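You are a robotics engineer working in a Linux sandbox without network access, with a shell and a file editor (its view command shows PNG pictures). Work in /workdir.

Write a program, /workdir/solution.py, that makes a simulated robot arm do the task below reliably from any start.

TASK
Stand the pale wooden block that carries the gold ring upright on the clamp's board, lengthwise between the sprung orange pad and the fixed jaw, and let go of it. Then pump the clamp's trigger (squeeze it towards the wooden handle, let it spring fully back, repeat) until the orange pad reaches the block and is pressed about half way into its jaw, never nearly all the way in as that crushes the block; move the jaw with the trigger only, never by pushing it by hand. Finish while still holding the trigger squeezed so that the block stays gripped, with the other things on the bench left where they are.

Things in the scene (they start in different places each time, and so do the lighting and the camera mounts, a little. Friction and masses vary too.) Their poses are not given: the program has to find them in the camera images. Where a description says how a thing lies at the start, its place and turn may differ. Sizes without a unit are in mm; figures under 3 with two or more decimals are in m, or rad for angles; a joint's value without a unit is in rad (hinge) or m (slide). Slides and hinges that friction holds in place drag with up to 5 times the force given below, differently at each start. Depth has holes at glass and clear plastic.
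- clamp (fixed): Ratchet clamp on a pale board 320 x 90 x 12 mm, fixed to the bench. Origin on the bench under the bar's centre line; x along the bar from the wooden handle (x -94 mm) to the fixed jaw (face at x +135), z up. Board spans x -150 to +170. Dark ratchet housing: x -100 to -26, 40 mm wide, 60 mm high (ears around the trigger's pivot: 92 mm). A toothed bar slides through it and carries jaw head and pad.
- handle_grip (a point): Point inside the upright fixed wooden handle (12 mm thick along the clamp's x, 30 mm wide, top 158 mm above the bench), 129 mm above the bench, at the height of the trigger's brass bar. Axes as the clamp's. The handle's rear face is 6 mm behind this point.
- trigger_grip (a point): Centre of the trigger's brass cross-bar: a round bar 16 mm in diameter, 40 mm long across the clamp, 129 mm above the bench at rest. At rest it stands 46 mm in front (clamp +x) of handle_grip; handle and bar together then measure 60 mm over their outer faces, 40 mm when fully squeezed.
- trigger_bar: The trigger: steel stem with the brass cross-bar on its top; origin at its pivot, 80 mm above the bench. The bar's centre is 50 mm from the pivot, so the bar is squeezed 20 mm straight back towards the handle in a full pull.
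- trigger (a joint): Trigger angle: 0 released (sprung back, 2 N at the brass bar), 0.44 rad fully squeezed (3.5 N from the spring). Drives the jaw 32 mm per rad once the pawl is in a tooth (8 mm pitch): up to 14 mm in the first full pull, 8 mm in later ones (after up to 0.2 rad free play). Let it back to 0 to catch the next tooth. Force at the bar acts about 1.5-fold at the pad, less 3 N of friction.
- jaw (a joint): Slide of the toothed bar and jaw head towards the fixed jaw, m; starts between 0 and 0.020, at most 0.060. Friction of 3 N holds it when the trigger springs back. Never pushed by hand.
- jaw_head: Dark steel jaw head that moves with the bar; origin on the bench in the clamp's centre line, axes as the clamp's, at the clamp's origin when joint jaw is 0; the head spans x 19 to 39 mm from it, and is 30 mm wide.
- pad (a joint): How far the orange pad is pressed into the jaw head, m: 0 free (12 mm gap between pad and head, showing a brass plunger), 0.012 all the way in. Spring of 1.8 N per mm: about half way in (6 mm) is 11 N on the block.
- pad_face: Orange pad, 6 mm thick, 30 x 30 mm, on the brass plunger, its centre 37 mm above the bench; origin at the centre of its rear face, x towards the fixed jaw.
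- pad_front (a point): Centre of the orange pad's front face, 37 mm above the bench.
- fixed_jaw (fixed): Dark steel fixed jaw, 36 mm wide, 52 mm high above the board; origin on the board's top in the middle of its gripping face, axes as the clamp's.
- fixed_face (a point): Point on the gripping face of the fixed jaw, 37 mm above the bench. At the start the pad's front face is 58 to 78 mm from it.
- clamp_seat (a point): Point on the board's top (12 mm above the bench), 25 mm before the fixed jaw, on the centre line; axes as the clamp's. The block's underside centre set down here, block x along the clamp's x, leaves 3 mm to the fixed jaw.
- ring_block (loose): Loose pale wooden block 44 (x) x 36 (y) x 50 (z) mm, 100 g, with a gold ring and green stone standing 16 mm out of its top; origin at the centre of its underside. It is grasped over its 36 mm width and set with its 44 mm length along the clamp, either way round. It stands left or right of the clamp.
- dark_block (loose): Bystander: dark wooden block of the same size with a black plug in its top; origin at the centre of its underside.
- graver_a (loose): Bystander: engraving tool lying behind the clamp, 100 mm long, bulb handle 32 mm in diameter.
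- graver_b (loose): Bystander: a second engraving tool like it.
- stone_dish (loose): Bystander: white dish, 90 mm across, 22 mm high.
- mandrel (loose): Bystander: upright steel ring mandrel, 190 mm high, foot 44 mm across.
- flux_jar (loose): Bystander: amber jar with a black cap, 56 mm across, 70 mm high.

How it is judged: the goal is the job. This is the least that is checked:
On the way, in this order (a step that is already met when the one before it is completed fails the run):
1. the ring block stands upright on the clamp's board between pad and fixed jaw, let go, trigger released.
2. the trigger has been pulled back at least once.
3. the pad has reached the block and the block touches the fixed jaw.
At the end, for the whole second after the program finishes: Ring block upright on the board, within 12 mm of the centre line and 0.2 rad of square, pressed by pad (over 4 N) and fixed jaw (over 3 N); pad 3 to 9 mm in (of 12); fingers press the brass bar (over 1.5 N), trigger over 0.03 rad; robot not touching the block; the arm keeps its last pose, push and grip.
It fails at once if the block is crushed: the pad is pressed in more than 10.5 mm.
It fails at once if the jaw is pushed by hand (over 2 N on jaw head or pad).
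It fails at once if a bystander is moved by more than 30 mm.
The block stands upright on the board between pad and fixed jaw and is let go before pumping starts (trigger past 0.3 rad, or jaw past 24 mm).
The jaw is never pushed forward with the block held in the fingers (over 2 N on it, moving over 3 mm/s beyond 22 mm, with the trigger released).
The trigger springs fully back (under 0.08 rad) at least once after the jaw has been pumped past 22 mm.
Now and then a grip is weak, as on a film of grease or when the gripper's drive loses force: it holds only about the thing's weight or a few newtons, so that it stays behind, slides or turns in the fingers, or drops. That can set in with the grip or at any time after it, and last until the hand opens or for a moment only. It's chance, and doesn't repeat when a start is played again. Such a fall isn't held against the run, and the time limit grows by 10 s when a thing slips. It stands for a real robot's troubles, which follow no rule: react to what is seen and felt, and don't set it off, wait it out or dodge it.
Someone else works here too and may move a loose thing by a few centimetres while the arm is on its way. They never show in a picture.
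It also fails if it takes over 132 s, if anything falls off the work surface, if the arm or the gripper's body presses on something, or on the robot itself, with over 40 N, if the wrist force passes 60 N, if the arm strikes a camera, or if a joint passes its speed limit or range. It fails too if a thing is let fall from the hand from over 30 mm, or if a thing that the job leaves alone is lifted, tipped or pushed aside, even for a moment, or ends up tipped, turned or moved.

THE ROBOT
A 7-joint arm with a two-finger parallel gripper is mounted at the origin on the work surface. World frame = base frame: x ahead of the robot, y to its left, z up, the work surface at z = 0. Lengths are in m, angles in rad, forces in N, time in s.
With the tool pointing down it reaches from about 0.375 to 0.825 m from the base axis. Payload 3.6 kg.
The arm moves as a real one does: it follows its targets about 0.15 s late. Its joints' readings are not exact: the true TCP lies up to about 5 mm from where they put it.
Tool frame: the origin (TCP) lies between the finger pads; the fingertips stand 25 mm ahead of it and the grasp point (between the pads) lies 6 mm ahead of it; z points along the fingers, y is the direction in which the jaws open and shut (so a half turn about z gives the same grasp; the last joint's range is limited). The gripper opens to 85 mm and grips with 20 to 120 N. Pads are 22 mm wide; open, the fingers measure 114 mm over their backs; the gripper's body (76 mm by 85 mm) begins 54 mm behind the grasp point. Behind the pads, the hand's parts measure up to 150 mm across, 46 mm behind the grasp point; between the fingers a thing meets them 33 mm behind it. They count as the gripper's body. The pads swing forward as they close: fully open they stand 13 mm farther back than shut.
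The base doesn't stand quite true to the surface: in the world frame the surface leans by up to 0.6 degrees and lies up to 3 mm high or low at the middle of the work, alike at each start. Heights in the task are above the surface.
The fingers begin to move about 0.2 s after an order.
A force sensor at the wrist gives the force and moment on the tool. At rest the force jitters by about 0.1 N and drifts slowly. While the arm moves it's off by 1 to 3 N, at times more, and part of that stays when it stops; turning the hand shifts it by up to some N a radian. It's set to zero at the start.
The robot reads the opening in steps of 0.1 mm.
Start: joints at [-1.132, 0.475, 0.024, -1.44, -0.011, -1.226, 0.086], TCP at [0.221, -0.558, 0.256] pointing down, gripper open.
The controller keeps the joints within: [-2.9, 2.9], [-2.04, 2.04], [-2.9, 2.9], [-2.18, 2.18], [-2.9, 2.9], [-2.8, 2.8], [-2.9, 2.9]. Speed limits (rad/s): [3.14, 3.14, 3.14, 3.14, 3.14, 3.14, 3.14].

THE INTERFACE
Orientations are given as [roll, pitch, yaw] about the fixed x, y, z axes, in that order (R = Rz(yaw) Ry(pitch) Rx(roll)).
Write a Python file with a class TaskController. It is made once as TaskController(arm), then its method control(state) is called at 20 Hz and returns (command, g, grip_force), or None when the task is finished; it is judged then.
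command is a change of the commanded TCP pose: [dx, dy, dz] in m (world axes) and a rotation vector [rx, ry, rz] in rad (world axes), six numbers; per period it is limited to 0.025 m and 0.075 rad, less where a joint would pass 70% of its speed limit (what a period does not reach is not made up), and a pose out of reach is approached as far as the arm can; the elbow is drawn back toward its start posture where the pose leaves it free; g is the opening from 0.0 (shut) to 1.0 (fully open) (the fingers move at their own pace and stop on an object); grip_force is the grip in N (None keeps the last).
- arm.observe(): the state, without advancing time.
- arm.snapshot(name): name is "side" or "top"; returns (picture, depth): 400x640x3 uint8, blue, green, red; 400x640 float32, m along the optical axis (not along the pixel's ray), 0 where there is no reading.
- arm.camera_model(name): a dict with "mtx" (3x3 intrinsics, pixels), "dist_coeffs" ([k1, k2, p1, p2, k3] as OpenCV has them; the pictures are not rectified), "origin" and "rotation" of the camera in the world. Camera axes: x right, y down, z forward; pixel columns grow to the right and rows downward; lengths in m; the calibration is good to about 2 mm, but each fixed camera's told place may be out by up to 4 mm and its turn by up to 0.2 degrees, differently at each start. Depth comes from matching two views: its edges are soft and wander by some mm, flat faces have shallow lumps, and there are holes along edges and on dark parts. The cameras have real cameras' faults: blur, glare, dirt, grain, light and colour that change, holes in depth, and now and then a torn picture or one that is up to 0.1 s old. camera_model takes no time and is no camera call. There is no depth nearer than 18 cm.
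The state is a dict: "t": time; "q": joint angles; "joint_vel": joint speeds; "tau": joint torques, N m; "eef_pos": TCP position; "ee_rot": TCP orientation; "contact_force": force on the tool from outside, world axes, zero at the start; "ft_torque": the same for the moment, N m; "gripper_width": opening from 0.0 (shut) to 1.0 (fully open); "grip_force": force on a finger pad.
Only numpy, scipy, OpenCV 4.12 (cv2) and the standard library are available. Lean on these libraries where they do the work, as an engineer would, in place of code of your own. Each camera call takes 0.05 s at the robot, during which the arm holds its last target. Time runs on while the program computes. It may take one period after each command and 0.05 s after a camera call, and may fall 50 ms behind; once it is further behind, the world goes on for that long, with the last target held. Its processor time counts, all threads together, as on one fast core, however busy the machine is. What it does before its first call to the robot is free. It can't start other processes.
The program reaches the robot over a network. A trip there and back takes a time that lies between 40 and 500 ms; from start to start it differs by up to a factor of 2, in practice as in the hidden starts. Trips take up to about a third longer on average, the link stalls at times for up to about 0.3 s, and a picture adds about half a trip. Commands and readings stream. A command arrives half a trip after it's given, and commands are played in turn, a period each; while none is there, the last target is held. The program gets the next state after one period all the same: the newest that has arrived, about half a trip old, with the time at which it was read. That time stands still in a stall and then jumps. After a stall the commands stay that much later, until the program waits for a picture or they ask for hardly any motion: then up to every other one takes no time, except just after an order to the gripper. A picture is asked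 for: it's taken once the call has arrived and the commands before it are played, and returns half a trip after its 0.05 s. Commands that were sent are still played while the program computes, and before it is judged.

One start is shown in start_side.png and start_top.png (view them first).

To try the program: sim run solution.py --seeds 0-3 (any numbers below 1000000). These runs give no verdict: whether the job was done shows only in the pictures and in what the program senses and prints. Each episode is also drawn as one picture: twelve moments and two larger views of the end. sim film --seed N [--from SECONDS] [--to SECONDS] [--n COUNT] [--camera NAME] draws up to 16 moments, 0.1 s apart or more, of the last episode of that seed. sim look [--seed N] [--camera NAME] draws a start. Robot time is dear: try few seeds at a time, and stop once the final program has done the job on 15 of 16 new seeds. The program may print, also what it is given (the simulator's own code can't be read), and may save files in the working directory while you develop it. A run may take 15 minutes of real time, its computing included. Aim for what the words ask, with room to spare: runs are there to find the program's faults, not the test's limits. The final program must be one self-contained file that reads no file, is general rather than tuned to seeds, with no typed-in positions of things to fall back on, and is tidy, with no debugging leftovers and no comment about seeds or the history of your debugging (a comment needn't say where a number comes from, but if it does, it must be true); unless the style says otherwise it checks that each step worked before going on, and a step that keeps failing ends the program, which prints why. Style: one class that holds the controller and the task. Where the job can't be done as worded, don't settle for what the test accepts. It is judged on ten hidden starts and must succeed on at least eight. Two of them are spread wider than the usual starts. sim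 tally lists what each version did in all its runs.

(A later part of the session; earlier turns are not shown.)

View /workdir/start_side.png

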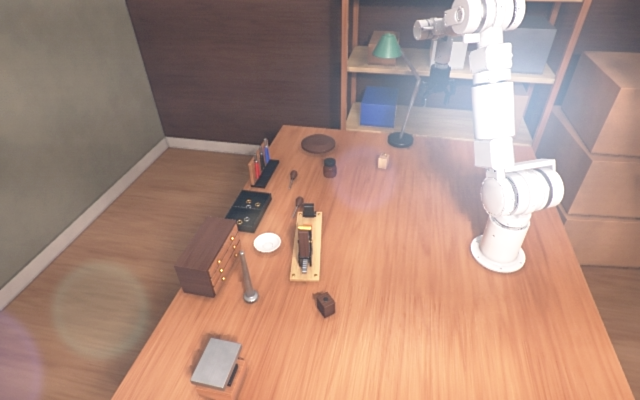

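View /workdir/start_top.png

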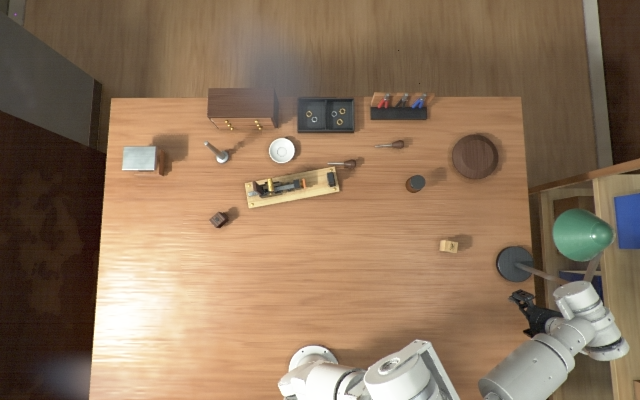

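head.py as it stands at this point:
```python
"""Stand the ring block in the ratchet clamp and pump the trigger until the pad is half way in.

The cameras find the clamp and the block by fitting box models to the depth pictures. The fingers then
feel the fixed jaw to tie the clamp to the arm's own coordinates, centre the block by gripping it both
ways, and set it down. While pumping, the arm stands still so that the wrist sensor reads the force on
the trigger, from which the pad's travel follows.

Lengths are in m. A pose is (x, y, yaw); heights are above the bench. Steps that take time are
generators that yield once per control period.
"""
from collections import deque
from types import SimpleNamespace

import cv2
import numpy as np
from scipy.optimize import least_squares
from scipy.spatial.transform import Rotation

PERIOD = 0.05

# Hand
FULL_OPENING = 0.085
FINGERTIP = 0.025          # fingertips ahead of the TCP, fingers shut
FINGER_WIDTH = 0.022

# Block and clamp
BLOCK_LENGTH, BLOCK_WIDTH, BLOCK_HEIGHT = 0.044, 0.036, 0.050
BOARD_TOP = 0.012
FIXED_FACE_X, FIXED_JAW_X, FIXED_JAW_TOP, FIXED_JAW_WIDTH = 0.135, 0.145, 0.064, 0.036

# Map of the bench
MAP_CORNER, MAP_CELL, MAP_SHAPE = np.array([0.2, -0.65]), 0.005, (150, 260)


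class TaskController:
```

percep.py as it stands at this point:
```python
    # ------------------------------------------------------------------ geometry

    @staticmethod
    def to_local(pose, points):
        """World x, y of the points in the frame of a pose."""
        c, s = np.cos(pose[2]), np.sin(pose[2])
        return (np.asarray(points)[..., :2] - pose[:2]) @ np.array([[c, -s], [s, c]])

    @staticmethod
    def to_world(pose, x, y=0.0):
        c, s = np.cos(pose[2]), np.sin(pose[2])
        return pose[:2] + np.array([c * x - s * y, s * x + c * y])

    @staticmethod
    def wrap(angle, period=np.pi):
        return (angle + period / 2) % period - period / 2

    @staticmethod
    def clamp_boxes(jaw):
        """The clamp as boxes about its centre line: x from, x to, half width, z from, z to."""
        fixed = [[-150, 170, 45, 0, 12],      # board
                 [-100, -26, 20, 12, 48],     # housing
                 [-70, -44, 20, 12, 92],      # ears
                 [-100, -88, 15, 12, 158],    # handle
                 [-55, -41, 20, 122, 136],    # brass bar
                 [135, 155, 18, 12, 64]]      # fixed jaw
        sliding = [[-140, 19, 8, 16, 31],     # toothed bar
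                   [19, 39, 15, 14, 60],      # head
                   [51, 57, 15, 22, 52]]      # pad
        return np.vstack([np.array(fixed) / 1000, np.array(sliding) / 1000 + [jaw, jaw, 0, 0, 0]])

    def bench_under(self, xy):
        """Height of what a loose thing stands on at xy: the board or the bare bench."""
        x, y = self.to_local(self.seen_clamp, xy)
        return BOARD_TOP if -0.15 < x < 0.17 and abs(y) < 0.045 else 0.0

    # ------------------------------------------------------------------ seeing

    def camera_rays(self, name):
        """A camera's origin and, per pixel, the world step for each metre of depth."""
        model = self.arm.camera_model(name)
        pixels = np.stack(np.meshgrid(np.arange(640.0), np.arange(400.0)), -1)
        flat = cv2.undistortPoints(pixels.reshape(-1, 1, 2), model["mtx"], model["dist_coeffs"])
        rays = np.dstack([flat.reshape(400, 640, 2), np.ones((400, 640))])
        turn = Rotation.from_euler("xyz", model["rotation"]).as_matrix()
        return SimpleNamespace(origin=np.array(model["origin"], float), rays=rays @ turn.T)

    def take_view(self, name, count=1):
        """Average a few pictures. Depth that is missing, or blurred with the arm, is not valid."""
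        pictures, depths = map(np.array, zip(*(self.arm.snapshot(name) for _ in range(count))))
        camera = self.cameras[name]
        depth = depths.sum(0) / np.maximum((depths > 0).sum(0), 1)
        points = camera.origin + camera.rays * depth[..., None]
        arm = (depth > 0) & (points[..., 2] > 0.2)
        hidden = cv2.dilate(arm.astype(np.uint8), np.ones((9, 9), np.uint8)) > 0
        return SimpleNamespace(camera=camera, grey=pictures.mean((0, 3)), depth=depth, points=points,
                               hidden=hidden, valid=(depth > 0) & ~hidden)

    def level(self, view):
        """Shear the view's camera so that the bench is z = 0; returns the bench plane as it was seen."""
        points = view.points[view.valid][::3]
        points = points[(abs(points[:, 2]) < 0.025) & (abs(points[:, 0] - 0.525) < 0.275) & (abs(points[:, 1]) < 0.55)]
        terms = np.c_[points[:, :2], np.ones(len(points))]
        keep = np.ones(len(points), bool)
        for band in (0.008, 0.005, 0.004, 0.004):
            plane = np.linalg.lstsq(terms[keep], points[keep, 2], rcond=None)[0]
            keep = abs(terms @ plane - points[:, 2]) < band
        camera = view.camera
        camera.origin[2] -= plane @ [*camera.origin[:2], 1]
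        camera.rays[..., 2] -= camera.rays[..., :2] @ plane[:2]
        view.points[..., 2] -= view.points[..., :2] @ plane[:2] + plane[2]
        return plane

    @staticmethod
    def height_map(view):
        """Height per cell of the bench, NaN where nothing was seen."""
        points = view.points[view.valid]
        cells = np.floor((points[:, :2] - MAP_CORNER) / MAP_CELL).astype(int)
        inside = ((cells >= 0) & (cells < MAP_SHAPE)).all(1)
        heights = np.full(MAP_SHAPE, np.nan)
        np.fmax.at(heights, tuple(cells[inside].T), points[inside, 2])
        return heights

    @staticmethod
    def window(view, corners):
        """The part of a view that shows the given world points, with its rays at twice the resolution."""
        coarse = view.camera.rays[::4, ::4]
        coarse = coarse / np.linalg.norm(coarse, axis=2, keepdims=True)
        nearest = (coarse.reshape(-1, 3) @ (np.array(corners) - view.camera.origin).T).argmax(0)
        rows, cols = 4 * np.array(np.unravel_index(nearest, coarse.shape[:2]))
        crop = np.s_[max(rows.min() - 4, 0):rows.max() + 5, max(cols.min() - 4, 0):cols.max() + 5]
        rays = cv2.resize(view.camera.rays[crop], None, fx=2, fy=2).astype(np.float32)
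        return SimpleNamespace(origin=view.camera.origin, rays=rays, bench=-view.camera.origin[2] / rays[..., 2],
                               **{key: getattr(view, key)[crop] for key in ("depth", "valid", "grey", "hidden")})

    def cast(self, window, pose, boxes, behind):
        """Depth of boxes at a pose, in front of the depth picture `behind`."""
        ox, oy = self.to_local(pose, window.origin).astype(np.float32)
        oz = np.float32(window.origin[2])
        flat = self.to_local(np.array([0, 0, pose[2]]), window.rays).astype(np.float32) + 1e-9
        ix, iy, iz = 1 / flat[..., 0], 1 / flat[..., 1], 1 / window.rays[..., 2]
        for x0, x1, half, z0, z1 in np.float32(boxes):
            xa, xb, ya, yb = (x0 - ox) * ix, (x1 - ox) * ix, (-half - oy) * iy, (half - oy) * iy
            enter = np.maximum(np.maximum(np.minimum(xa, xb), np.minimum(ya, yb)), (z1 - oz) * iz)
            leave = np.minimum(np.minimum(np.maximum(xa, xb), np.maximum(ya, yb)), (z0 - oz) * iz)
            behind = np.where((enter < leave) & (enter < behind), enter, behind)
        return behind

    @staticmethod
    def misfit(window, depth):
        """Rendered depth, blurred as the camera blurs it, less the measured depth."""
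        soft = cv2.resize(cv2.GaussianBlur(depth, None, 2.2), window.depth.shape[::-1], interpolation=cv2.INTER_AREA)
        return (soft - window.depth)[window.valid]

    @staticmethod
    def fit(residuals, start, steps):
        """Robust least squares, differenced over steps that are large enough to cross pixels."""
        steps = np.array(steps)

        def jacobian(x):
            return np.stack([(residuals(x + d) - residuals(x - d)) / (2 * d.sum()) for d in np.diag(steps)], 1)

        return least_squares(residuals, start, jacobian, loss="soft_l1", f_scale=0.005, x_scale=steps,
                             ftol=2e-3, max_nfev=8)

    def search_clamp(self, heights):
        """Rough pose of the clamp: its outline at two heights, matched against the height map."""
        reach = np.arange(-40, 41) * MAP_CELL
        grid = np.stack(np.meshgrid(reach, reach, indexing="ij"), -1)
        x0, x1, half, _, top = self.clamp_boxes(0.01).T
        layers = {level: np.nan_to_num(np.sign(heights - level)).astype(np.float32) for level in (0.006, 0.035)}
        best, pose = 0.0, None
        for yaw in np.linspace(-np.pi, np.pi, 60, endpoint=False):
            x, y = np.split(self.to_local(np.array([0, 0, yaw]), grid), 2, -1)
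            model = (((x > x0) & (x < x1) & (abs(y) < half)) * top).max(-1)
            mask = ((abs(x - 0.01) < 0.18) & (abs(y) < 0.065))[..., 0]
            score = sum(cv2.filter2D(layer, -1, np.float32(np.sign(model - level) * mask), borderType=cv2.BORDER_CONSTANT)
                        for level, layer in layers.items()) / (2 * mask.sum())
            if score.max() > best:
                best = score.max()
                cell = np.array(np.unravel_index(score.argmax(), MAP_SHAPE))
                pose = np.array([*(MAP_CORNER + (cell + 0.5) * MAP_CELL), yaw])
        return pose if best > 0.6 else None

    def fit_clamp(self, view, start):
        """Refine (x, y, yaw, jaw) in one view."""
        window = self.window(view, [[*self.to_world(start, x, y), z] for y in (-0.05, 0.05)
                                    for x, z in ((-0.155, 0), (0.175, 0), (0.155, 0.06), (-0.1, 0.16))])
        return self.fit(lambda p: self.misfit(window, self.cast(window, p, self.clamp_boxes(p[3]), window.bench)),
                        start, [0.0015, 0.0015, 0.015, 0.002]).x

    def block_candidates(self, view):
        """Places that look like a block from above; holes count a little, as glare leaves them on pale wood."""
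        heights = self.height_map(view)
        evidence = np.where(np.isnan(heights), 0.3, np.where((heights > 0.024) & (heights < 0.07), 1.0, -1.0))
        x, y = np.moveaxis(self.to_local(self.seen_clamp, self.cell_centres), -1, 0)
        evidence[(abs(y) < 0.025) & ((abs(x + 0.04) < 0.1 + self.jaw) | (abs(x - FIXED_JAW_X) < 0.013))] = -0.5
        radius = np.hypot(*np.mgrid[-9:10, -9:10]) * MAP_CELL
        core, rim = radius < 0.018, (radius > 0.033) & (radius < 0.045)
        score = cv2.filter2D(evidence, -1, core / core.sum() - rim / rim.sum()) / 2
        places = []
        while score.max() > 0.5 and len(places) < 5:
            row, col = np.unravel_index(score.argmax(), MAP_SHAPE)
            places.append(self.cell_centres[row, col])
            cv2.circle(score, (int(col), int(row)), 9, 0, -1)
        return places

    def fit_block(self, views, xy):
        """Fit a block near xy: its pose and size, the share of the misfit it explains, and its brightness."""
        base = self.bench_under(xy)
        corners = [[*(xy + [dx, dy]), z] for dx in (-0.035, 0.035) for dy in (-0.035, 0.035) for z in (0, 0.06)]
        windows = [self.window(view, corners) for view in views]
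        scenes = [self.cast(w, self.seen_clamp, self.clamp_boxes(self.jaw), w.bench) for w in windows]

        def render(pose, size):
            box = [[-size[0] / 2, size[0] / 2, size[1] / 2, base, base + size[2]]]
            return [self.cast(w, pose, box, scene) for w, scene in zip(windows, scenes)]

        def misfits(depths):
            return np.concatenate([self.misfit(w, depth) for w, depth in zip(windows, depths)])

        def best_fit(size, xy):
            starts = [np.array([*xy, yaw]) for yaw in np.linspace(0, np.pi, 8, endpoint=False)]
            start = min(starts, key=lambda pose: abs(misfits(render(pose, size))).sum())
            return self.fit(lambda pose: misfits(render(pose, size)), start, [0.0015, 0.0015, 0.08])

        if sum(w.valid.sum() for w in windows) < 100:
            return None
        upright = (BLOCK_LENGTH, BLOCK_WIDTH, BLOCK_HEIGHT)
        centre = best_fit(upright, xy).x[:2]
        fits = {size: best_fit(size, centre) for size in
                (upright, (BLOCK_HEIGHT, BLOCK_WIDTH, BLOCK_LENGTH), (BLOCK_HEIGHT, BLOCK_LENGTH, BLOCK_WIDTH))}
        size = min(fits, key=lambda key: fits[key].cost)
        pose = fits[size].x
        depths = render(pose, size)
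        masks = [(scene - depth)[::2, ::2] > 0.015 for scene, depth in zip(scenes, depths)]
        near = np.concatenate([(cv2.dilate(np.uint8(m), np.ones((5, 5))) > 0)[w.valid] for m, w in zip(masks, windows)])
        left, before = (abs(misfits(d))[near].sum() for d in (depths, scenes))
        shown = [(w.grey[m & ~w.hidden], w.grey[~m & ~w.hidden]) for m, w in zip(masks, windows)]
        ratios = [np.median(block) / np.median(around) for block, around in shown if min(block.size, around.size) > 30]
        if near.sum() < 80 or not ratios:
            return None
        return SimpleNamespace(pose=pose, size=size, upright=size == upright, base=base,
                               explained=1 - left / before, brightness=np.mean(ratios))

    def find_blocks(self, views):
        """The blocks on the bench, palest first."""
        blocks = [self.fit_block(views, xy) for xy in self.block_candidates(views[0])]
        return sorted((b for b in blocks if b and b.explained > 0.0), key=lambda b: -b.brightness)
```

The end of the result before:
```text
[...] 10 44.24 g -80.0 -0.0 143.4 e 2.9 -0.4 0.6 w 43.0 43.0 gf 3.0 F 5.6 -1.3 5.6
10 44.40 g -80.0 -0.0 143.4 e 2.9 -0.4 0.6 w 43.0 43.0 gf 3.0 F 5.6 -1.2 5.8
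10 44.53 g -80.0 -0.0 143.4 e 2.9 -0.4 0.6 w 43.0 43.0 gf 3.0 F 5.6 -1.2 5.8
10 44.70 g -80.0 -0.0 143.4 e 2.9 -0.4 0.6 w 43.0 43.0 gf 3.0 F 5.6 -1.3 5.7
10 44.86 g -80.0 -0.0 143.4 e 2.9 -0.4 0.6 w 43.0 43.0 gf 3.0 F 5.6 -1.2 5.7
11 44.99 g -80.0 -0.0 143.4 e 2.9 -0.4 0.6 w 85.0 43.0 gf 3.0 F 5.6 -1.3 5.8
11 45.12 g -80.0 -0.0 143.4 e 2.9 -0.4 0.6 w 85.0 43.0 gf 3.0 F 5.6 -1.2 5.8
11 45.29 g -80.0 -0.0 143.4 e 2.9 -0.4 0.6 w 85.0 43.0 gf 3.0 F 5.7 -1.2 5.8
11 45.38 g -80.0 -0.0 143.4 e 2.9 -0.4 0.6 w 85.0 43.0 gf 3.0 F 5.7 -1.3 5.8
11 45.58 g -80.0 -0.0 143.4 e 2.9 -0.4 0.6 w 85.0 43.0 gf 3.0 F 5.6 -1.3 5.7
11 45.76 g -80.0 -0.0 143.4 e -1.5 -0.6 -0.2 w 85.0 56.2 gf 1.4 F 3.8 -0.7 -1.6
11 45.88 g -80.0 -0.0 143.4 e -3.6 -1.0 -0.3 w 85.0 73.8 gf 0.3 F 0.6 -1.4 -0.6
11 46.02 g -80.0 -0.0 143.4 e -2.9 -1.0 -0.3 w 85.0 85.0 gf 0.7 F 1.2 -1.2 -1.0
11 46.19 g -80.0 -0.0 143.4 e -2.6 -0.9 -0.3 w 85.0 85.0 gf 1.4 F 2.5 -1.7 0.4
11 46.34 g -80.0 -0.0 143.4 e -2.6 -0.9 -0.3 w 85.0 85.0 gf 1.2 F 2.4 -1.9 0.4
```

```bash
cd /workdir; cat > head.py <<'E'
"""Stand the ring block in the ratchet clamp and pump the trigger until the pad is half way in.

The cameras find the clamp and the block by fitting box models to the depth pictures. The fingers then
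feel the fixed jaw to tie the clamp to the arm's own coordinates, centre the block by gripping it both
ways, and set it down. To pump, they pinch handle and brass bar together: the opening gives the
trigger's travel, and the force beyond the clamp's own drag gives the pad's.

Lengths are in m, forces in N. A pose is (x, y, yaw) and a height is above the bench. "Seen" places are
in the top camera's coordinates. Steps that take time are generators that yield once per control
period, and raise RuntimeError when their check fails.
"""
from types import SimpleNamespace

import cv2
import numpy as np
from scipy.optimize import least_squares
from scipy.spatial.transform import Rotation

PERIOD = 0.05
DOWN = np.array([0.0, 0.0, -1.0])

# Hand
FULL_OPENING = 0.085
FINGERTIP = 0.025            # fingertips ahead of the TCP, fingers shut
FINGER_WIDTH = 0.022
TURN_RATE = 1.2              # rad/s
LIGHT_GRIP, PUMP_GRIP = 20.0, 40.0

# Block
BLOCK_LENGTH, BLOCK_WIDTH, BLOCK_HEIGHT = 0.044, 0.036, 0.050
GRASP_HEIGHT = 0.043         # TCP above the block's underside

# Clamp, in its own frame
BOARD_TOP = 0.012
FIXED_FACE_X, FIXED_JAW_X, FIXED_JAW_TOP, FIXED_JAW_WIDTH = 0.135, 0.145, 0.064, 0.036
SEAT_X = FIXED_FACE_X - BLOCK_LENGTH / 2 - 0.004
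HANDLE_REAR_X, HANDLE_TOP = -0.100, 0.158
TRIGGER_SPAN = 0.060         # over handle and brass bar, trigger released
PUMP_HEIGHT = 0.138          # of the TCP, were the fingers shut: pads on the bar, hand clear of the handle
TRIGGER_ARM, BAR_RADIUS, BAR_FRICTION = 0.050, 0.008, 0.9
STROKE = 0.018               # bar travel per pull, short of the stop
JAW_PER_BAR = 0.032 / TRIGGER_ARM
TOOTH_PITCH = 0.008
PAD_STIFFNESS, PAD_TARGET = 1800.0, 0.006

# Map of the bench
MAP_CORNER, MAP_CELL, MAP_SHAPE = np.array([0.2, -0.65]), 0.005, (150, 260)


class TaskController:
E
cat > body.py <<'E'
    def __init__(self, arm):
        self.arm = arm
        self.cell_centres = MAP_CORNER + (np.stack(np.indices(MAP_SHAPE), -1) + 0.5) * MAP_CELL
        self.cameras = {name: self.camera_rays(name) for name in ("top", "side")}
        self.state = None
        self.goal = None                 # commanded x, y, z, yaw
        self.sent = None                 # position and rotation commanded so far
        self.opening, self.grip = FULL_OPENING, LIGHT_GRIP
        self.holding = False
        self.seen_clamp = None           # the clamp's pose as seen,
        self.clamp = None                # and in the arm's coordinates
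        self.jaw = None                  # the jaw's slide at the start, as seen
        self.bench = None                # z = bench . (x, y, 1) in the arm's coordinates
        self.heights = None              # map of what stands on the bench, the ring block left out
        self.block = None
        self.handle_x = None             # the handle's rear face along the clamp, as felt
        self.task = self.run()

    def control(self, state):
        self.state = state
        if self.goal is None:
            self.goal = np.array([*state["eef_pos"], state["ee_rot"][2]])
            self.sent = self.goal[:3].copy(), Rotation.from_euler("xyz", state["ee_rot"])
        try:
            next(self.task)
        except StopIteration:
            return None
        position, rotation = self.goal[:3].copy(), Rotation.from_euler("xyz", [np.pi, 0, self.goal[3]])
        command = np.r_[position - self.sent[0], (rotation * self.sent[1].inv()).as_rotvec()]
        self.sent = position, rotation
        return command, self.opening / FULL_OPENING, self.grip

    def say(self, text):
        print(f"{self.state['t']:6.1f} s  {text}")

    # ------------------------------------------------------------------ the task

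    def run(self):
        try:
            yield from self.attempt("survey the bench", self.survey)
            yield from self.attempt("feel the fixed jaw", self.feel_fixed_jaw)
            yield from self.attempt("seat the block", self.seat_block, tries=5)
            yield from self.attempt("take the trigger", self.take_trigger)
            yield from self.pump()
        except RuntimeError as error:
            self.say(f"giving up: {error}")

    def attempt(self, name, step, tries=3):
        for _ in range(tries):
            try:
                return (yield from step())
            except RuntimeError as error:
                self.say(f"could not {name}: {error}")
            if self.clamp is not None:
                yield from self.back_off()
        raise RuntimeError(f"failed {tries} times to {name}")

    def back_off(self):
        """After a failed step: stop pushing, put down whatever is held, and raise the open hand."""
        self.goal[:3] = self.position()
        if self.holding:
            self.holding = False
            yield from self.feel(DOWN, self.height() - GRASP_HEIGHT + 0.008, lead=0.005)
        self.opening = min(max(self.width() + 0.015, 0.05), FULL_OPENING)
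        yield from self.wait(0.6)
        yield from self.move([self.spot(self.goal[:2], max(self.height() + 0.02, 0.11))], 0.1, guarded=False)

    def survey(self):
        """Find the clamp and the ring block, and bring the side camera into line with the top one."""
        views = [self.take_view(name) for name in ("top", "side")]
        self.bench = np.mean([self.level(view) for view in views], 0) + (0 if self.bench is None else self.bench)
        rough = self.search_clamp(self.height_map(views[0]))
        if rough is None:
            raise RuntimeError("no clamp in sight")
        top, side = (self.fit_clamp(view, np.r_[rough, 0.01]) for view in views)
        if np.linalg.norm(top[:2] - side[:2]) > 0.025 or abs(top[2] - side[2]) > 0.08:
            raise RuntimeError("the cameras disagree about the clamp")
        self.cameras["side"].origin[:2] += top[:2] - side[:2]
        self.seen_clamp = np.r_[top[:2], 0.75 * top[2] + 0.25 * side[2]]
        self.jaw = np.clip(top[3], 0.0, 0.02)
        self.heights = np.zeros(MAP_SHAPE)
        self.locate_block(views)
        self.clamp = np.r_[0.6 * top[:2] + 0.4 * side[:2], self.seen_clamp[2]]
        self.say(f"clamp at {self.clamp.round(3)}, jaw at {self.jaw * 1e3:.0f} mm, block at {self.block.pose.round(3)}")
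        yield

    def feel_fixed_jaw(self):
        """Correct the clamp's place and the bench's height by touching the fixed jaw's side, top and face."""
        along, across = self.axes()
        guess = self.clamp.copy()
        over_jaw = self.to_world(self.clamp, FIXED_JAW_X)
        self.opening = 0.064
        yield from self.travel(over_jaw, 0.11, self.hand_yaw(over_jaw, self.clamp[2]))
        yield from self.move([self.spot(over_jaw, FIXED_JAW_TOP + 0.006)], 0.1)
        yield from self.settle()
        touch = yield from self.close_until_touch(FIXED_JAW_WIDTH - 0.004)
        centre = touch.position + across * np.sign(touch.force @ across) * (touch.width - FIXED_JAW_WIDTH) / 2
        self.clamp[:2] += across[:2] * self.to_local(self.clamp, centre)[1]

        over_jaw = self.to_world(self.clamp, FIXED_JAW_X)
        self.opening = 0.064
        yield from self.wait(0.3)
        yield from self.move([self.spot(over_jaw, FIXED_JAW_TOP + FINGERTIP + 0.009)], 0.1, guarded=False)
        self.opening = 0.0
        yield from self.until(lambda: self.width() < 0.002, 3.0, "the fingers did not shut")
        top = yield from self.feel(DOWN, 0.022, lead=0.0035)
        if top is None:
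            raise RuntimeError("its top is not where it was seen")
        rise = top[2] - self.spot(over_jaw, FIXED_JAW_TOP + FINGERTIP)[2]
        self.bench[2] += rise

        in_gap = self.to_world(self.clamp, FIXED_FACE_X - FINGER_WIDTH / 2 - 0.012)
        yield from self.move([self.spot(over_jaw, FIXED_JAW_TOP + FINGERTIP + 0.009),
                              self.spot(in_gap, FIXED_JAW_TOP + FINGERTIP + 0.007),
                              self.spot(in_gap, FIXED_JAW_TOP + FINGERTIP - 0.012)], 0.07, guarded=False)
        yield from self.settle()
        face = yield from self.feel(along, 0.028, lead=0.007)
        if face is None:
            raise RuntimeError("its face is not where it was seen")
        self.clamp[:2] += along[:2] * (self.to_local(self.clamp, face)[0] + FINGER_WIDTH / 2 - FIXED_FACE_X)
        self.say(f"felt the clamp {(np.r_[self.to_local(guess, self.clamp), rise] * 1e3).round(1)} mm from where it was seen")
        yield from self.move([self.spot(in_gap, FIXED_JAW_TOP + FINGERTIP - 0.005), self.spot(in_gap, 0.11)], 0.1,
                             guarded=False)

    def seat_block(self):
        self.opening = FULL_OPENING
        yield from self.look_from_aside(self.reachable(self.block.pose))
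        if not self.block_is_seated():
            yield from self.pick_block()
            yield from self.carry_block()
            yield from self.set_block_down()
            yield from self.look_from_aside(self.to_world(self.clamp, SEAT_X), self.over_trigger())
            if not self.block_is_seated():
                raise RuntimeError("it does not stand square between pad and fixed jaw")
        self.say(f"block seated at {(self.to_local(self.seen_clamp, self.block.pose) * 1e3).round(1)} mm, "
                 f"turned {self.wrap(self.block.pose[2] - self.seen_clamp[2]):.2f} rad")

    def block_is_seated(self):
        x, y = self.to_local(self.seen_clamp, self.block.pose)
        turn = self.wrap(self.block.pose[2] - self.seen_clamp[2], np.pi if self.block_was_moved() else np.pi / 2)
        return self.block.upright and abs(x - SEAT_X) < 0.012 and abs(y) < 0.007 and abs(turn) < 0.25

    def block_was_moved(self):
        return self.placed is None

    def pick_block(self):
        """Grip the block over its length to centre it, where there is room, then over its width."""
        block = self.block
        if not block.upright:
            raise RuntimeError("it has fallen over")
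        xy, height = self.reachable(block.pose), block.base + GRASP_HEIGHT
        yaw, size = block.pose[2] + np.pi / 2, BLOCK_LENGTH
        if self.room_to_open(xy, yaw, height, size) is None:
            yaw, size = block.pose[2], BLOCK_WIDTH
        for turn in range(3):
            opening = self.room_to_open(xy, yaw, height, size)
            if opening is None:
                raise RuntimeError("there is no room for the fingers")
            yaw = self.hand_yaw(xy, yaw)
            if turn == 0:
                self.opening = opening
                yield from self.travel(xy, height + 0.055, yaw)
                yield from self.lower_around_block(xy, block.base)
            else:
                yield from self.turn_over_block(xy, height, yaw, opening)
            width = yield from self.close_on_block()
            if abs(width - BLOCK_WIDTH) < 0.003:
                self.holding = True
                self.say(f"holding the block, {width * 1e3:.1f} mm wide, at grip {turn + 1}")
                return
            if abs(width - BLOCK_LENGTH) > 0.003:
                break
            yaw, size = yaw + np.pi / 2, BLOCK_WIDTH
        raise RuntimeError(f"the fingers closed to {width * 1e3:.1f} mm")

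    def lower_around_block(self, xy, base):
        """Go down, feeling the way while the fingertips pass the block's top."""
        level = base + BLOCK_HEIGHT + FINGERTIP - self.pad_retreat(self.opening)
        yield from self.move([self.spot(xy, level + 0.005)], 0.1)
        yield from self.settle()
        if (yield from self.feel(DOWN, 0.010, lead=0.0045)) is not None:
            raise RuntimeError("a finger landed on it")
        yield from self.move([self.spot(xy, base + GRASP_HEIGHT)], 0.06)

    def turn_over_block(self, xy, height, yaw, opening):
        """Let go and turn the hand: in place if the fingers can swing round, else above the block."""
        free = all(self.room_to_open(xy, angle, height, BLOCK_LENGTH) == FULL_OPENING
                   for angle in np.linspace(self.goal[3], yaw, 7))
        self.opening = FULL_OPENING if free else self.width() + 0.012
        yield from self.until(lambda: self.width() > BLOCK_LENGTH + 0.006, 3.0, "the fingers did not open")
        if free:
            yield from self.move([self.spot(xy, height, yaw)], 0.1)
        else:
            yield from self.travel(xy, height + 0.055, yaw)
            self.opening = opening
            yield from self.wait(0.3)
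            yield from self.move([self.spot(xy, height)], 0.08)

    def close_on_block(self):
        yield from self.wait(0.3)
        self.opening = 0.0
        widths = []
        deadline = self.state["t"] + 3.5
        while self.state["t"] < deadline:
            yield
            widths.append(self.width())
            if widths[-1] < 0.025 or (self.state["grip_force"] > LIGHT_GRIP / 2 and np.ptp(widths[-5:]) < 0.0003):
                return widths[-1]
        raise RuntimeError(f"the grip stays weak, {self.state['grip_force']:.0f} N")

    def carry_block(self):
        """Take the block to above its seat by the lowest route, so that a slip does it little harm."""
        start, seat = self.goal[:2].copy(), self.to_world(self.clamp, SEAT_X)
        x = self.to_local(self.clamp, start)[0]
        routes = [[start, seat]]
        for y in (-0.11, 0.11):
            gate = self.to_world(self.clamp, SEAT_X, y)
            routes += [[start, gate, seat], [start, self.to_world(self.clamp, x, y), gate, seat]]

        def legs(route):
            return [(a, b, self.clear_height(a, b, GRASP_HEIGHT + 0.01)) for a, b in zip(route, route[1:])]

        def cost(route):
            radii = np.linalg.norm(np.concatenate([np.linspace(a, b) for a, b in zip(route, route[1:])]), axis=1)
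            if len(route) > 2 and (radii.min() < 0.385 or radii.max() > 0.8):
                return np.inf
            return sum(np.linalg.norm(b - a) * height ** 2 for a, b, height in legs(route))

        plan = legs(min(routes, key=cost))
        yaws = [self.goal[3]] + [self.hand_yaw(seat, self.clamp[2])] * len(plan)
        path = [self.spot(xy, height, yaw) for (a, b, height), first, last in zip(plan, yaws, yaws[1:])
                for xy, yaw in ((a, first), (b, last))]
        yield from self.move(path[:1], 0.08)
        yield from self.move(path[1:], 0.18)

    def set_block_down(self):
        """Lower the block until the board is felt, allowing for its having slid down in the fingers."""
        seat = self.to_world(self.clamp, SEAT_X)
        yield from self.settle()
        yield from self.move([self.spot(seat, BOARD_TOP + GRASP_HEIGHT + 0.022)], 0.05)
        yield from self.settle()
        if (yield from self.feel(DOWN, 0.030, lead=0.0055)) is None:
            raise RuntimeError("the board was not felt under it")
        self.say(f"set down {(self.height() - BOARD_TOP - GRASP_HEIGHT) * 1e3:.1f} mm above the expected height")
        self.holding = False
        self.placed = True
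        yield from self.wait(0.2)
        self.opening = 0.07
        yield from self.until(lambda: self.width() > BLOCK_WIDTH + 0.01, 3.0, "the fingers did not open")
        yield from self.move([self.spot(seat, 0.125)], 0.15, guarded=False)

    def over_trigger(self):
        xy = self.to_world(self.clamp, HANDLE_REAR_X + TRIGGER_SPAN / 2)
        return xy, HANDLE_TOP + FINGERTIP + 0.015, self.hand_yaw(xy, self.clamp[2] + np.pi / 2)

    def take_trigger(self):
        """Straddle handle and brass bar, and find the handle's rear face with the rear finger."""
        self.opening = 0.08
        xy, height, yaw = self.over_trigger()
        yield from self.travel(xy, height, yaw)
        off_centre = self.to_world(self.clamp, HANDLE_REAR_X + TRIGGER_SPAN / 2 + 0.005)
        height = PUMP_HEIGHT - self.pad_retreat(TRIGGER_SPAN)
        yield from self.move([self.spot(xy, height + 0.01), self.spot(off_centre, height)], 0.07)
        yield from self.settle()
        touch = yield from self.close_until_touch(TRIGGER_SPAN + 0.002)
        if touch.force @ self.axes()[0] > 0:
            raise RuntimeError("the bar was met before the handle")
        self.handle_x = self.to_local(self.clamp, touch.position)[0] - touch.width / 2
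        self.say(f"felt the handle {(self.handle_x - HANDLE_REAR_X) * 1e3:.1f} mm from where it was expected")

    def pump(self):
        """Pull and release until the pad is half way in, and stay there.

        On the present tooth the pad can be in by no more than `offset` plus the jaw travel of the pull, so
        each squeeze stops where that would be the target, and the force there tells how far it really is.
        """
        self.grip = PUMP_GRIP
        drag, deepest, offset = None, 0.0, -JAW_PER_BAR * STROKE
        for pull in range(1, 10):
            rest = yield from self.release_trigger()
            travel = 0.0
            try:
                while travel < STROKE:
                    travel = np.clip((PAD_TARGET - offset) / JAW_PER_BAR, travel + 0.001, STROKE)
                    thrust = yield from self.squeeze_trigger(travel, rest)
                    drag = thrust if drag is None else drag
                    pad = (thrust - drag) / PAD_STIFFNESS
                    self.say(f"pull {pull}: bar {travel * 1e3:.1f} mm, thrust {thrust:.1f} N, pad {pad * 1e3:.1f} mm")
                    deepest = max(deepest, pad)
                    offset = deepest - JAW_PER_BAR * travel
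                    if pad > PAD_TARGET - 0.0007:
                        yield from self.hold_trigger()
                        self.say("the block is clamped")
                        return
            except RuntimeError as error:
                self.say(f"pull {pull} failed: {error}")
            offset += TOOTH_PITCH
        raise RuntimeError("the pad does not come up against the block")

    def ramp_trigger(self, opening, speed):
        """Change the opening, with the arm following so that the rear finger stays on the handle."""
        for self.opening in np.linspace(self.opening, opening, int(abs(opening - self.opening) / speed / PERIOD) + 2)[1:]:
            span = min(self.opening, TRIGGER_SPAN)
            xy = self.to_world(self.clamp, self.handle_x + span / 2 + 0.0015)
            self.goal += np.clip(self.spot(xy, PUMP_HEIGHT - self.pad_retreat(span)) - self.goal, -0.002, 0.002)
            yield

    def release_trigger(self):
        """Open until neither finger touches; returns the wrist sensor's reading without load."""
        yield from self.ramp_trigger(TRIGGER_SPAN + 0.010, 0.06)
        yield from self.until(lambda: self.width() > self.opening - 0.001 and self.state["grip_force"] < 0.2, 4.0,
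                              "the trigger does not come free")
        forces = []
        for _ in range(5):
            yield
            forces.append(self.force())
        return np.median(forces, 0)

    def squeeze_trigger(self, travel, rest):
        """Pull the brass bar back by `travel`; returns the thrust that the pawl then puts on the jaw."""
        opening = TRIGGER_SPAN - travel
        if self.opening > opening + 0.003:
            yield from self.ramp_trigger(opening + 0.003, 0.03)
        yield from self.ramp_trigger(opening, 0.008)
        yield from self.until(lambda: self.width() < opening + 0.0003, 2.5, "the fingers are too weak")
        pushes = []
        for _ in range(5):
            pushes.append(self.state["grip_force"] + (self.force() - rest) @ self.axes()[0] / 2)
            yield
        lever = BAR_RADIUS + 0.010 - travel      # of the pad's friction on the bar, about the pivot
        spring = 2.0 + 1.5 * travel / 0.020
        return (np.median(pushes) * (1 - BAR_FRICTION * lever / TRIGGER_ARM) - spring) / JAW_PER_BAR

    def hold_trigger(self):
        for _ in range(10):
            yield
            if self.width() > self.opening + 0.001 or self.state["grip_force"] < 3.0:
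                raise RuntimeError("the fingers gave way")

    # ------------------------------------------------------------------ moving and feeling

    def position(self):
        return np.array(self.state["eef_pos"])

    def height(self):
        position = self.position()
        return position[2] - self.bench @ [*position[:2], 1]

    def force(self):
        return np.array(self.state["contact_force"])

    def width(self):
        return self.state["gripper_width"] * FULL_OPENING

    @staticmethod
    def pad_retreat(opening):
        """How far the pads stand behind their place when shut."""
        return 0.013 * (opening / FULL_OPENING) ** 3

    def axes(self):
        """Unit vectors along and across the clamp."""
        c, s = np.cos(self.clamp[2]), np.sin(self.clamp[2])
        return np.array([c, s, 0.0]), np.array([-s, c, 0.0])

    def reachable(self, seen):
        """A seen place in the arm's coordinates."""
        return seen[:2] + self.clamp[:2] - self.seen_clamp[:2]

    def spot(self, xy, height, yaw=None):
        return np.array([*xy, self.bench @ [*xy, 1] + height, self.goal[3] if yaw is None else yaw])

    def hand_yaw(self, xy, yaw):
        """Of the yaws that give the same grasp, the nearest that leaves the last joint within its range."""
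        neutral = np.arctan2(xy[1], xy[0])
        options = neutral + self.wrap(yaw - neutral) + np.array([-np.pi, 0, np.pi])
        return min(options[abs(options - neutral) < 2.3], key=lambda option: abs(option - self.goal[3]))

    def wait(self, seconds):
        for _ in range(round(seconds / PERIOD)):
            yield

    def until(self, condition, timeout, complaint):
        deadline = self.state["t"] + timeout
        while not condition():
            if self.state["t"] > deadline:
                raise RuntimeError(complaint)
            yield

    def check_hold(self):
        if self.holding and self.width() < BLOCK_WIDTH - 0.008:
            self.holding = False
            self.block.pose[:2] = self.position()[:2]
            raise RuntimeError("it slipped out of the fingers")

    def settle(self):
        def arrived():
            self.check_hold()
            turn = self.wrap(self.state["ee_rot"][2] - self.goal[3], 2 * np.pi)
            return (np.linalg.norm(self.position() - self.goal[:3]) < 0.002 and abs(turn) < 0.02
                    and abs(np.array(self.state["joint_vel"])).max() < 0.04)

        yield from self.until(arrived, 4.0, "the arm did not arrive")

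    def move(self, path, speed, guarded=True):
        """Stream a path of spots with rounded starts, stops and corners, without waiting for the arm."""
        path = np.array([self.goal, *path])
        steps = np.diff(path, axis=0)
        durations = np.maximum(np.linalg.norm(steps[:, :3], axis=1) / speed, abs(steps[:, 3]) / TURN_RATE)
        times = np.r_[0, np.cumsum(durations + 1e-6)]
        blend = 9 if speed > 0.12 else 5
        clock = np.arange(2 - blend, times[-1] / PERIOD + blend) * PERIOD
        track = [np.convolve(np.interp(clock, times, column), np.ones(blend) / blend, "valid") for column in path.T]
        rest = self.force()
        for self.goal in np.transpose(track):
            yield
            self.check_hold()
            if guarded and np.linalg.norm(self.force()) > max(np.linalg.norm(rest), 5.0) + 20.0:
                raise RuntimeError("the hand ran into something")

    def travel(self, xy, height, yaw):
        """Go to a place with the hand empty, over whatever stands in the way."""
        here = self.goal[:2].copy()
        now = self.goal[2] - self.bench @ [*here, 1]
        clear = max(self.clear_height(here, xy, FINGERTIP), height)
        rise = [self.spot(here, clear)] if now < clear else []
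        yield from self.move([*rise, self.spot(xy, clear, yaw), self.spot(xy, height, yaw)], 0.28)

    def feel(self, direction, distance, lead):
        """Creep on until something is touched and return where, or None after `distance`.

        The target never runs more than `lead` ahead of the newest reading, which bounds the force
        however slow the link is.
        """
        start, rest, advance = self.goal[:3].copy(), self.force(), 0.0
        deadline = self.state["t"] + 4.0 + distance / 0.002
        while (rest - self.force()) @ direction < 4.0:
            self.check_hold()
            reached = (self.position() - start) @ direction
            if reached > distance - 0.001:
                return None
            if self.state["t"] > deadline:
                raise RuntimeError("the arm does not move on")
            advance = max(advance, min(reached + lead, advance + 0.0007, distance + 0.001))
            self.goal[:3] = start + direction * advance
            yield
        self.goal[:3] = start + direction * ((self.position() - start) @ direction)
        return self.position()

    def close_until_touch(self, least):
        """Close slowly until a finger touches something."""
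        rest = self.force()
        deadline = self.state["t"] + 7.0
        while self.state["grip_force"] < 1.2:
            if self.state["t"] > deadline or self.width() < least + 0.0005:
                raise RuntimeError("the fingers touched nothing")
            self.opening = min(self.opening, max(self.opening - 0.0007, self.width() - 0.010, least))
            yield
        return SimpleNamespace(position=self.position(), width=self.width(), force=self.force() - rest)

    # ------------------------------------------------------------------ room for the hand

    def clear_height(self, a, b, below):
        """Lowest TCP height for going from a to b with something reaching `below` it."""
        cells = self.cell_centres + self.reachable(-a)
        leg = b - a
        along = np.clip(cells @ leg / max(leg @ leg, 1e-9), 0, 1)
        distance = np.linalg.norm(cells - along[..., None] * leg, axis=-1)
        return max(self.heights[distance < 0.07].max(initial=0.0) + below + 0.02,
                   self.heights[distance < 0.095].max(initial=0.0) - 0.005)

    def room_to_open(self, xy, yaw, height, size):
        """Widest opening with which the hand fits round a thing of that size, or None."""
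        x, y = abs(np.moveaxis(self.to_local(np.r_[xy - self.reachable(np.zeros(2)), yaw], self.cell_centres), -1, 0))
        for opening in np.arange(FULL_OPENING, size + 0.011, -0.006):
            fingers = (x < 0.016) & (y < opening / 2 + 0.02)
            links = (x < 0.024) & (y < opening / 2 + 0.038)
            body = np.hypot(x, y) < 0.055
            tips = height - FINGERTIP + self.pad_retreat(size)
            if all(self.heights[part].max(initial=0.0) < lowest
                   for part, lowest in ((fingers, tips), (links, height + 0.02), (body, height + 0.04))):
                return opening
        return None

    def look_from_aside(self, target, preferred=None):
        """Find the block near a target, with the hand close by but the arm out of the top camera's way."""
        origin = self.cameras["top"].origin
        radius, bearing = np.linalg.norm(target), np.arctan2(target[1], target[0])
        for extra in (0.0, 0.12):
            if preferred is None or extra:
                sight = [(target + (origin[:2] - target) * z / origin[2], gap + extra) for z, gap in ((0.2, 0.11), (0.5, 0.2))]
                side = np.sign(bearing - np.arctan2(origin[1], origin[0])) or 1.0
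                swing = max(side * (np.arctan2(p[1], p[0]) - bearing) + gap / np.linalg.norm(p) for p, gap in sight)
                angle = bearing + side * max(swing, 0.0)
                xy = np.clip(radius, 0.42, 0.7) * np.array([np.cos(angle), np.sin(angle)])
                preferred = xy, 0.17, self.hand_yaw(xy, self.block.pose[2] + np.pi / 2)
            yield from self.travel(*preferred)
            yield from self.wait(0.25)
            try:
                self.locate_block([self.take_view(name) for name in ("top", "side")])
                yield
                return
            except RuntimeError as error:
                self.say(str(error))
        raise RuntimeError("it is out of sight")

    def locate_block(self, views):
        """Pick the ring block out of the views, and bring the map of everything else up to date."""
        blocks = [self.fit_block(views, xy) for xy in self.block_candidates(views[0])]
        pale = [block for block in blocks if block and block.explained > 0.66 and block.brightness > 0.95]
        if not pale:
            raise RuntimeError("no pale block in sight")
        self.block = max(pale, key=lambda block: block.explained)
        seen = self.height_map(views[0])
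        self.heights = np.where(np.isnan(seen), self.heights, seen)
        self.heights[np.linalg.norm(self.cell_centres - self.block.pose[:2], axis=-1) < 0.036] = self.block.base
        x, y = np.moveaxis(self.to_local(self.seen_clamp, self.cell_centres), -1, 0)
        for x0, x1, half, _, top in self.clamp_boxes(self.jaw):
            inside = (x > x0) & (x < x1) & (abs(y) < half)
            self.heights[inside] = np.maximum(self.heights[inside], top)

E
sed -i 's/        self.block = None$/        self.block = None\n        self.placed = None/' body.py
python3 - <<'E'
s=open('percep.py').read()
s=s[:s.index("\n    def find_blocks")]
open('percep.py','w').write(s)
E
cat head.py body.py percep.py > solution.py
cat > devtail.py <<'E'

import pickle, os, sys
_Base=TaskController
class TaskController(_Base):
    def __init__(s,arm):
        s.log=[];s.snaps=[]
        class A:
            def camera_model(_,n): return arm.camera_model(n)
            def snapshot(_,n):
                r=arm.snapshot(n); s.snaps.append((n,s.state['t'],r)); return r
        s.cm={n:arm.camera_model(n) for n in('top','side')}
        super().__init__(A()); s.fn='data/run_%d.pkl'%os.getpid(); print(s.fn)
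    def dump(s): pickle.dump(dict(log=s.log,snaps=s.snaps,cm=s.cm,clamp=s.clamp,hx=s.handle_x,bench=s.bench,jaw=s.jaw),open(s.fn,'wb'))
    def control(s,st):
        r=super().control(st)
        g=s.task;names=[]
        while g is not None and getattr(g,'gi_frame',None): names.append(g.gi_code.co_name); g=g.gi_yieldfrom
        s.log.append(('/'.join(names[1:]),st,s.goal.copy(),s.opening))
        if r is None or len(s.log)%300==0: s.dump()
        return r
E
cat solution.py devtail.py > dev.py; sim run dev.py --seeds 3,4
```

```text
seed 3: ran (103.55 s, 1.17 s of it while the program computed)
  peaks (forces smoothed over 0.04 s; joint_speed as a share of its limit): {'wrist_N': 35.27, 'joint_speed': 0.33}; upsets: ['ring_block was moved 25 mm at 21.5 s']
  printed:
    data/run_5408.pkl
       0.0 s  clamp at [ 0.521 -0.006 -1.53 ], jaw at 16 mm, block at [0.574 0.252 2.038]
      19.1 s  felt the clamp [ 3.9 -3.9 -6.4] mm from where it was seen
      35.7 s  holding the block, 35.6 mm wide, at grip 2
      46.9 s  set down -0.6 mm above the expected height
      53.1 s  block seated at [111.4   1.3] mm, turned 0.07 rad
      58.0 s  felt the handle 1.1 mm from where it was expected
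      61.4 s  pull 1: bar 18.0 mm, thrust 4.5 N, pad 0.0 mm
      65.0 s  pull 2: bar 14.9 mm, thrust -0.0 N, pad -2.5 mm
      66.5 s  pull 2: bar 18.0 mm, thrust 4.3 N, pad -0.1 mm
      70.0 s  pull 3: bar 14.9 mm, thrust -0.4 N, pad -2.7 mm
      71.4 s  pull 3: bar 18.0 mm, thrust 4.6 N, pad 0.1 mm
      75.1 s  pull 4: bar 14.8 mm, thrust -0.0 N, pad -2.5 mm
      76.5 s  pull 4: bar 18.0 mm, thrust 4.2 N, pad -0.2 mm
      80.0 s  pull 5: bar 14.8 mm, thrust -0.3 N, pad -2.7 mm
      81.5 s  pull 5: bar 18.0 mm, thrust 4.5 N, pad -0.0 mm
      85.3 s  pull 6: bar 14.8 mm, thrust -0.1 N, pad -2.6 mm
      86.7 s  pull 6: bar 18.0 mm, thrust 4.0 N, pad -0.3 mm
      90.3 s  pull 7: bar 14.8 mm, thrust -0.1 N, pad -2.6 mm
      91.7 s  pull 7: bar 18.0 mm, thrust 4.6 N, pad 0.0 mm
      95.3 s  pull 8: bar 14.8 mm, thrust -0.8 N, pad -3.0 mm
      96.8 s  pull 8: bar 18.0 mm, thrust 3.3 N, pad -0.7 mm
     100.4 s  pull 9: bar 14.8 mm, thrust -0.1 N, pad -2.6 mm
     101.8 s  pull 9: bar 18.0 mm, thrust 4.0 N, pad -0.3 mm
     101.8 s  giving up: the pad does not come up against the block
seed 4: ran (94.1 s, 1.4 s of it while the program computed)
  peaks (forces smoothed over 0.04 s; joint_speed as a share of its limit): {'wrist_N': 33.1, 'joint_speed': 0.4}
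  printed:
    data/run_5411.pkl
       0.0 s  clamp at [ 0.568  0.072 -1.781], jaw at 14 mm, block at [ 0.457 -0.211  2.525]
      16.6 s  felt the clamp [ 1.6 -2.3  3.9] mm from where it was seen
      30.9 s  holding the block, 35.5 mm wide, at grip 2
      40.5 s  set down 2.4 mm above the expected height
      46.4 s  block seated at [107.5  -2. ] mm, turned 0.09 rad
      50.7 s  felt the handle 0.7 mm from where it was expected
      53.9 s  pull 1: bar 18.0 mm, thrust 5.0 N, pad 0.0 mm
      57.5 s  pull 2: bar 14.9 mm, thrust 0.2 N, pad -2.7 mm
      58.8 s  pull 2: bar 18.0 mm, thrust 5.0 N, pad -0.0 mm
      62.2 s  pull 3: bar 14.9 mm, thrust 0.0 N, pad -2.8 mm
      63.5 s  pull 3: bar 18.0 mm, thrust 5.1 N, pad 0.0 mm
      67.0 s  pull 4: bar 14.8 mm, thrust 0.0 N, pad -2.8 mm
      68.4 s  pull 4: bar 18.0 mm, thrust 4.8 N, pad -0.1 mm
      71.8 s  pull 5: bar 14.8 mm, thrust -0.2 N, pad -2.9 mm
      73.2 s  pull 5: bar 18.0 mm, thrust 4.9 N, pad -0.1 mm
      76.7 s  pull 6: bar 14.8 mm, thrust -0.0 N, pad -2.8 mm
      78.0 s  pull 6: bar 18.0 mm, thrust 4.8 N, pad -0.2 mm
      81.4 s  pull 7: bar 14.8 mm, thrust -0.1 N, pad -2.8 mm
      82.8 s  pull 7: bar 18.0 mm, thrust 4.8 N, pad -0.1 mm
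      86.2 s  pull 8: bar 14.8 mm, thrust -0.1 N, pad -2.9 mm
      87.6 s  pull 8: bar 18.0 mm, thrust 4.9 N, pad -0.1 mm
      91.1 s  pull 9: bar 14.8 mm, thrust -0.2 N, pad -2.9 mm
      92.4 s  pull 9: bar 18.0 mm, thrust 4.6 N, pad -0.2 mm
      92.4 s  giving up: the pad does not come up against the block
seed 3 drawn, picture: /workdir/pics/film_15_3.png
seed 4 drawn, picture: /workdir/pics/film_15_4.png
2 run
```

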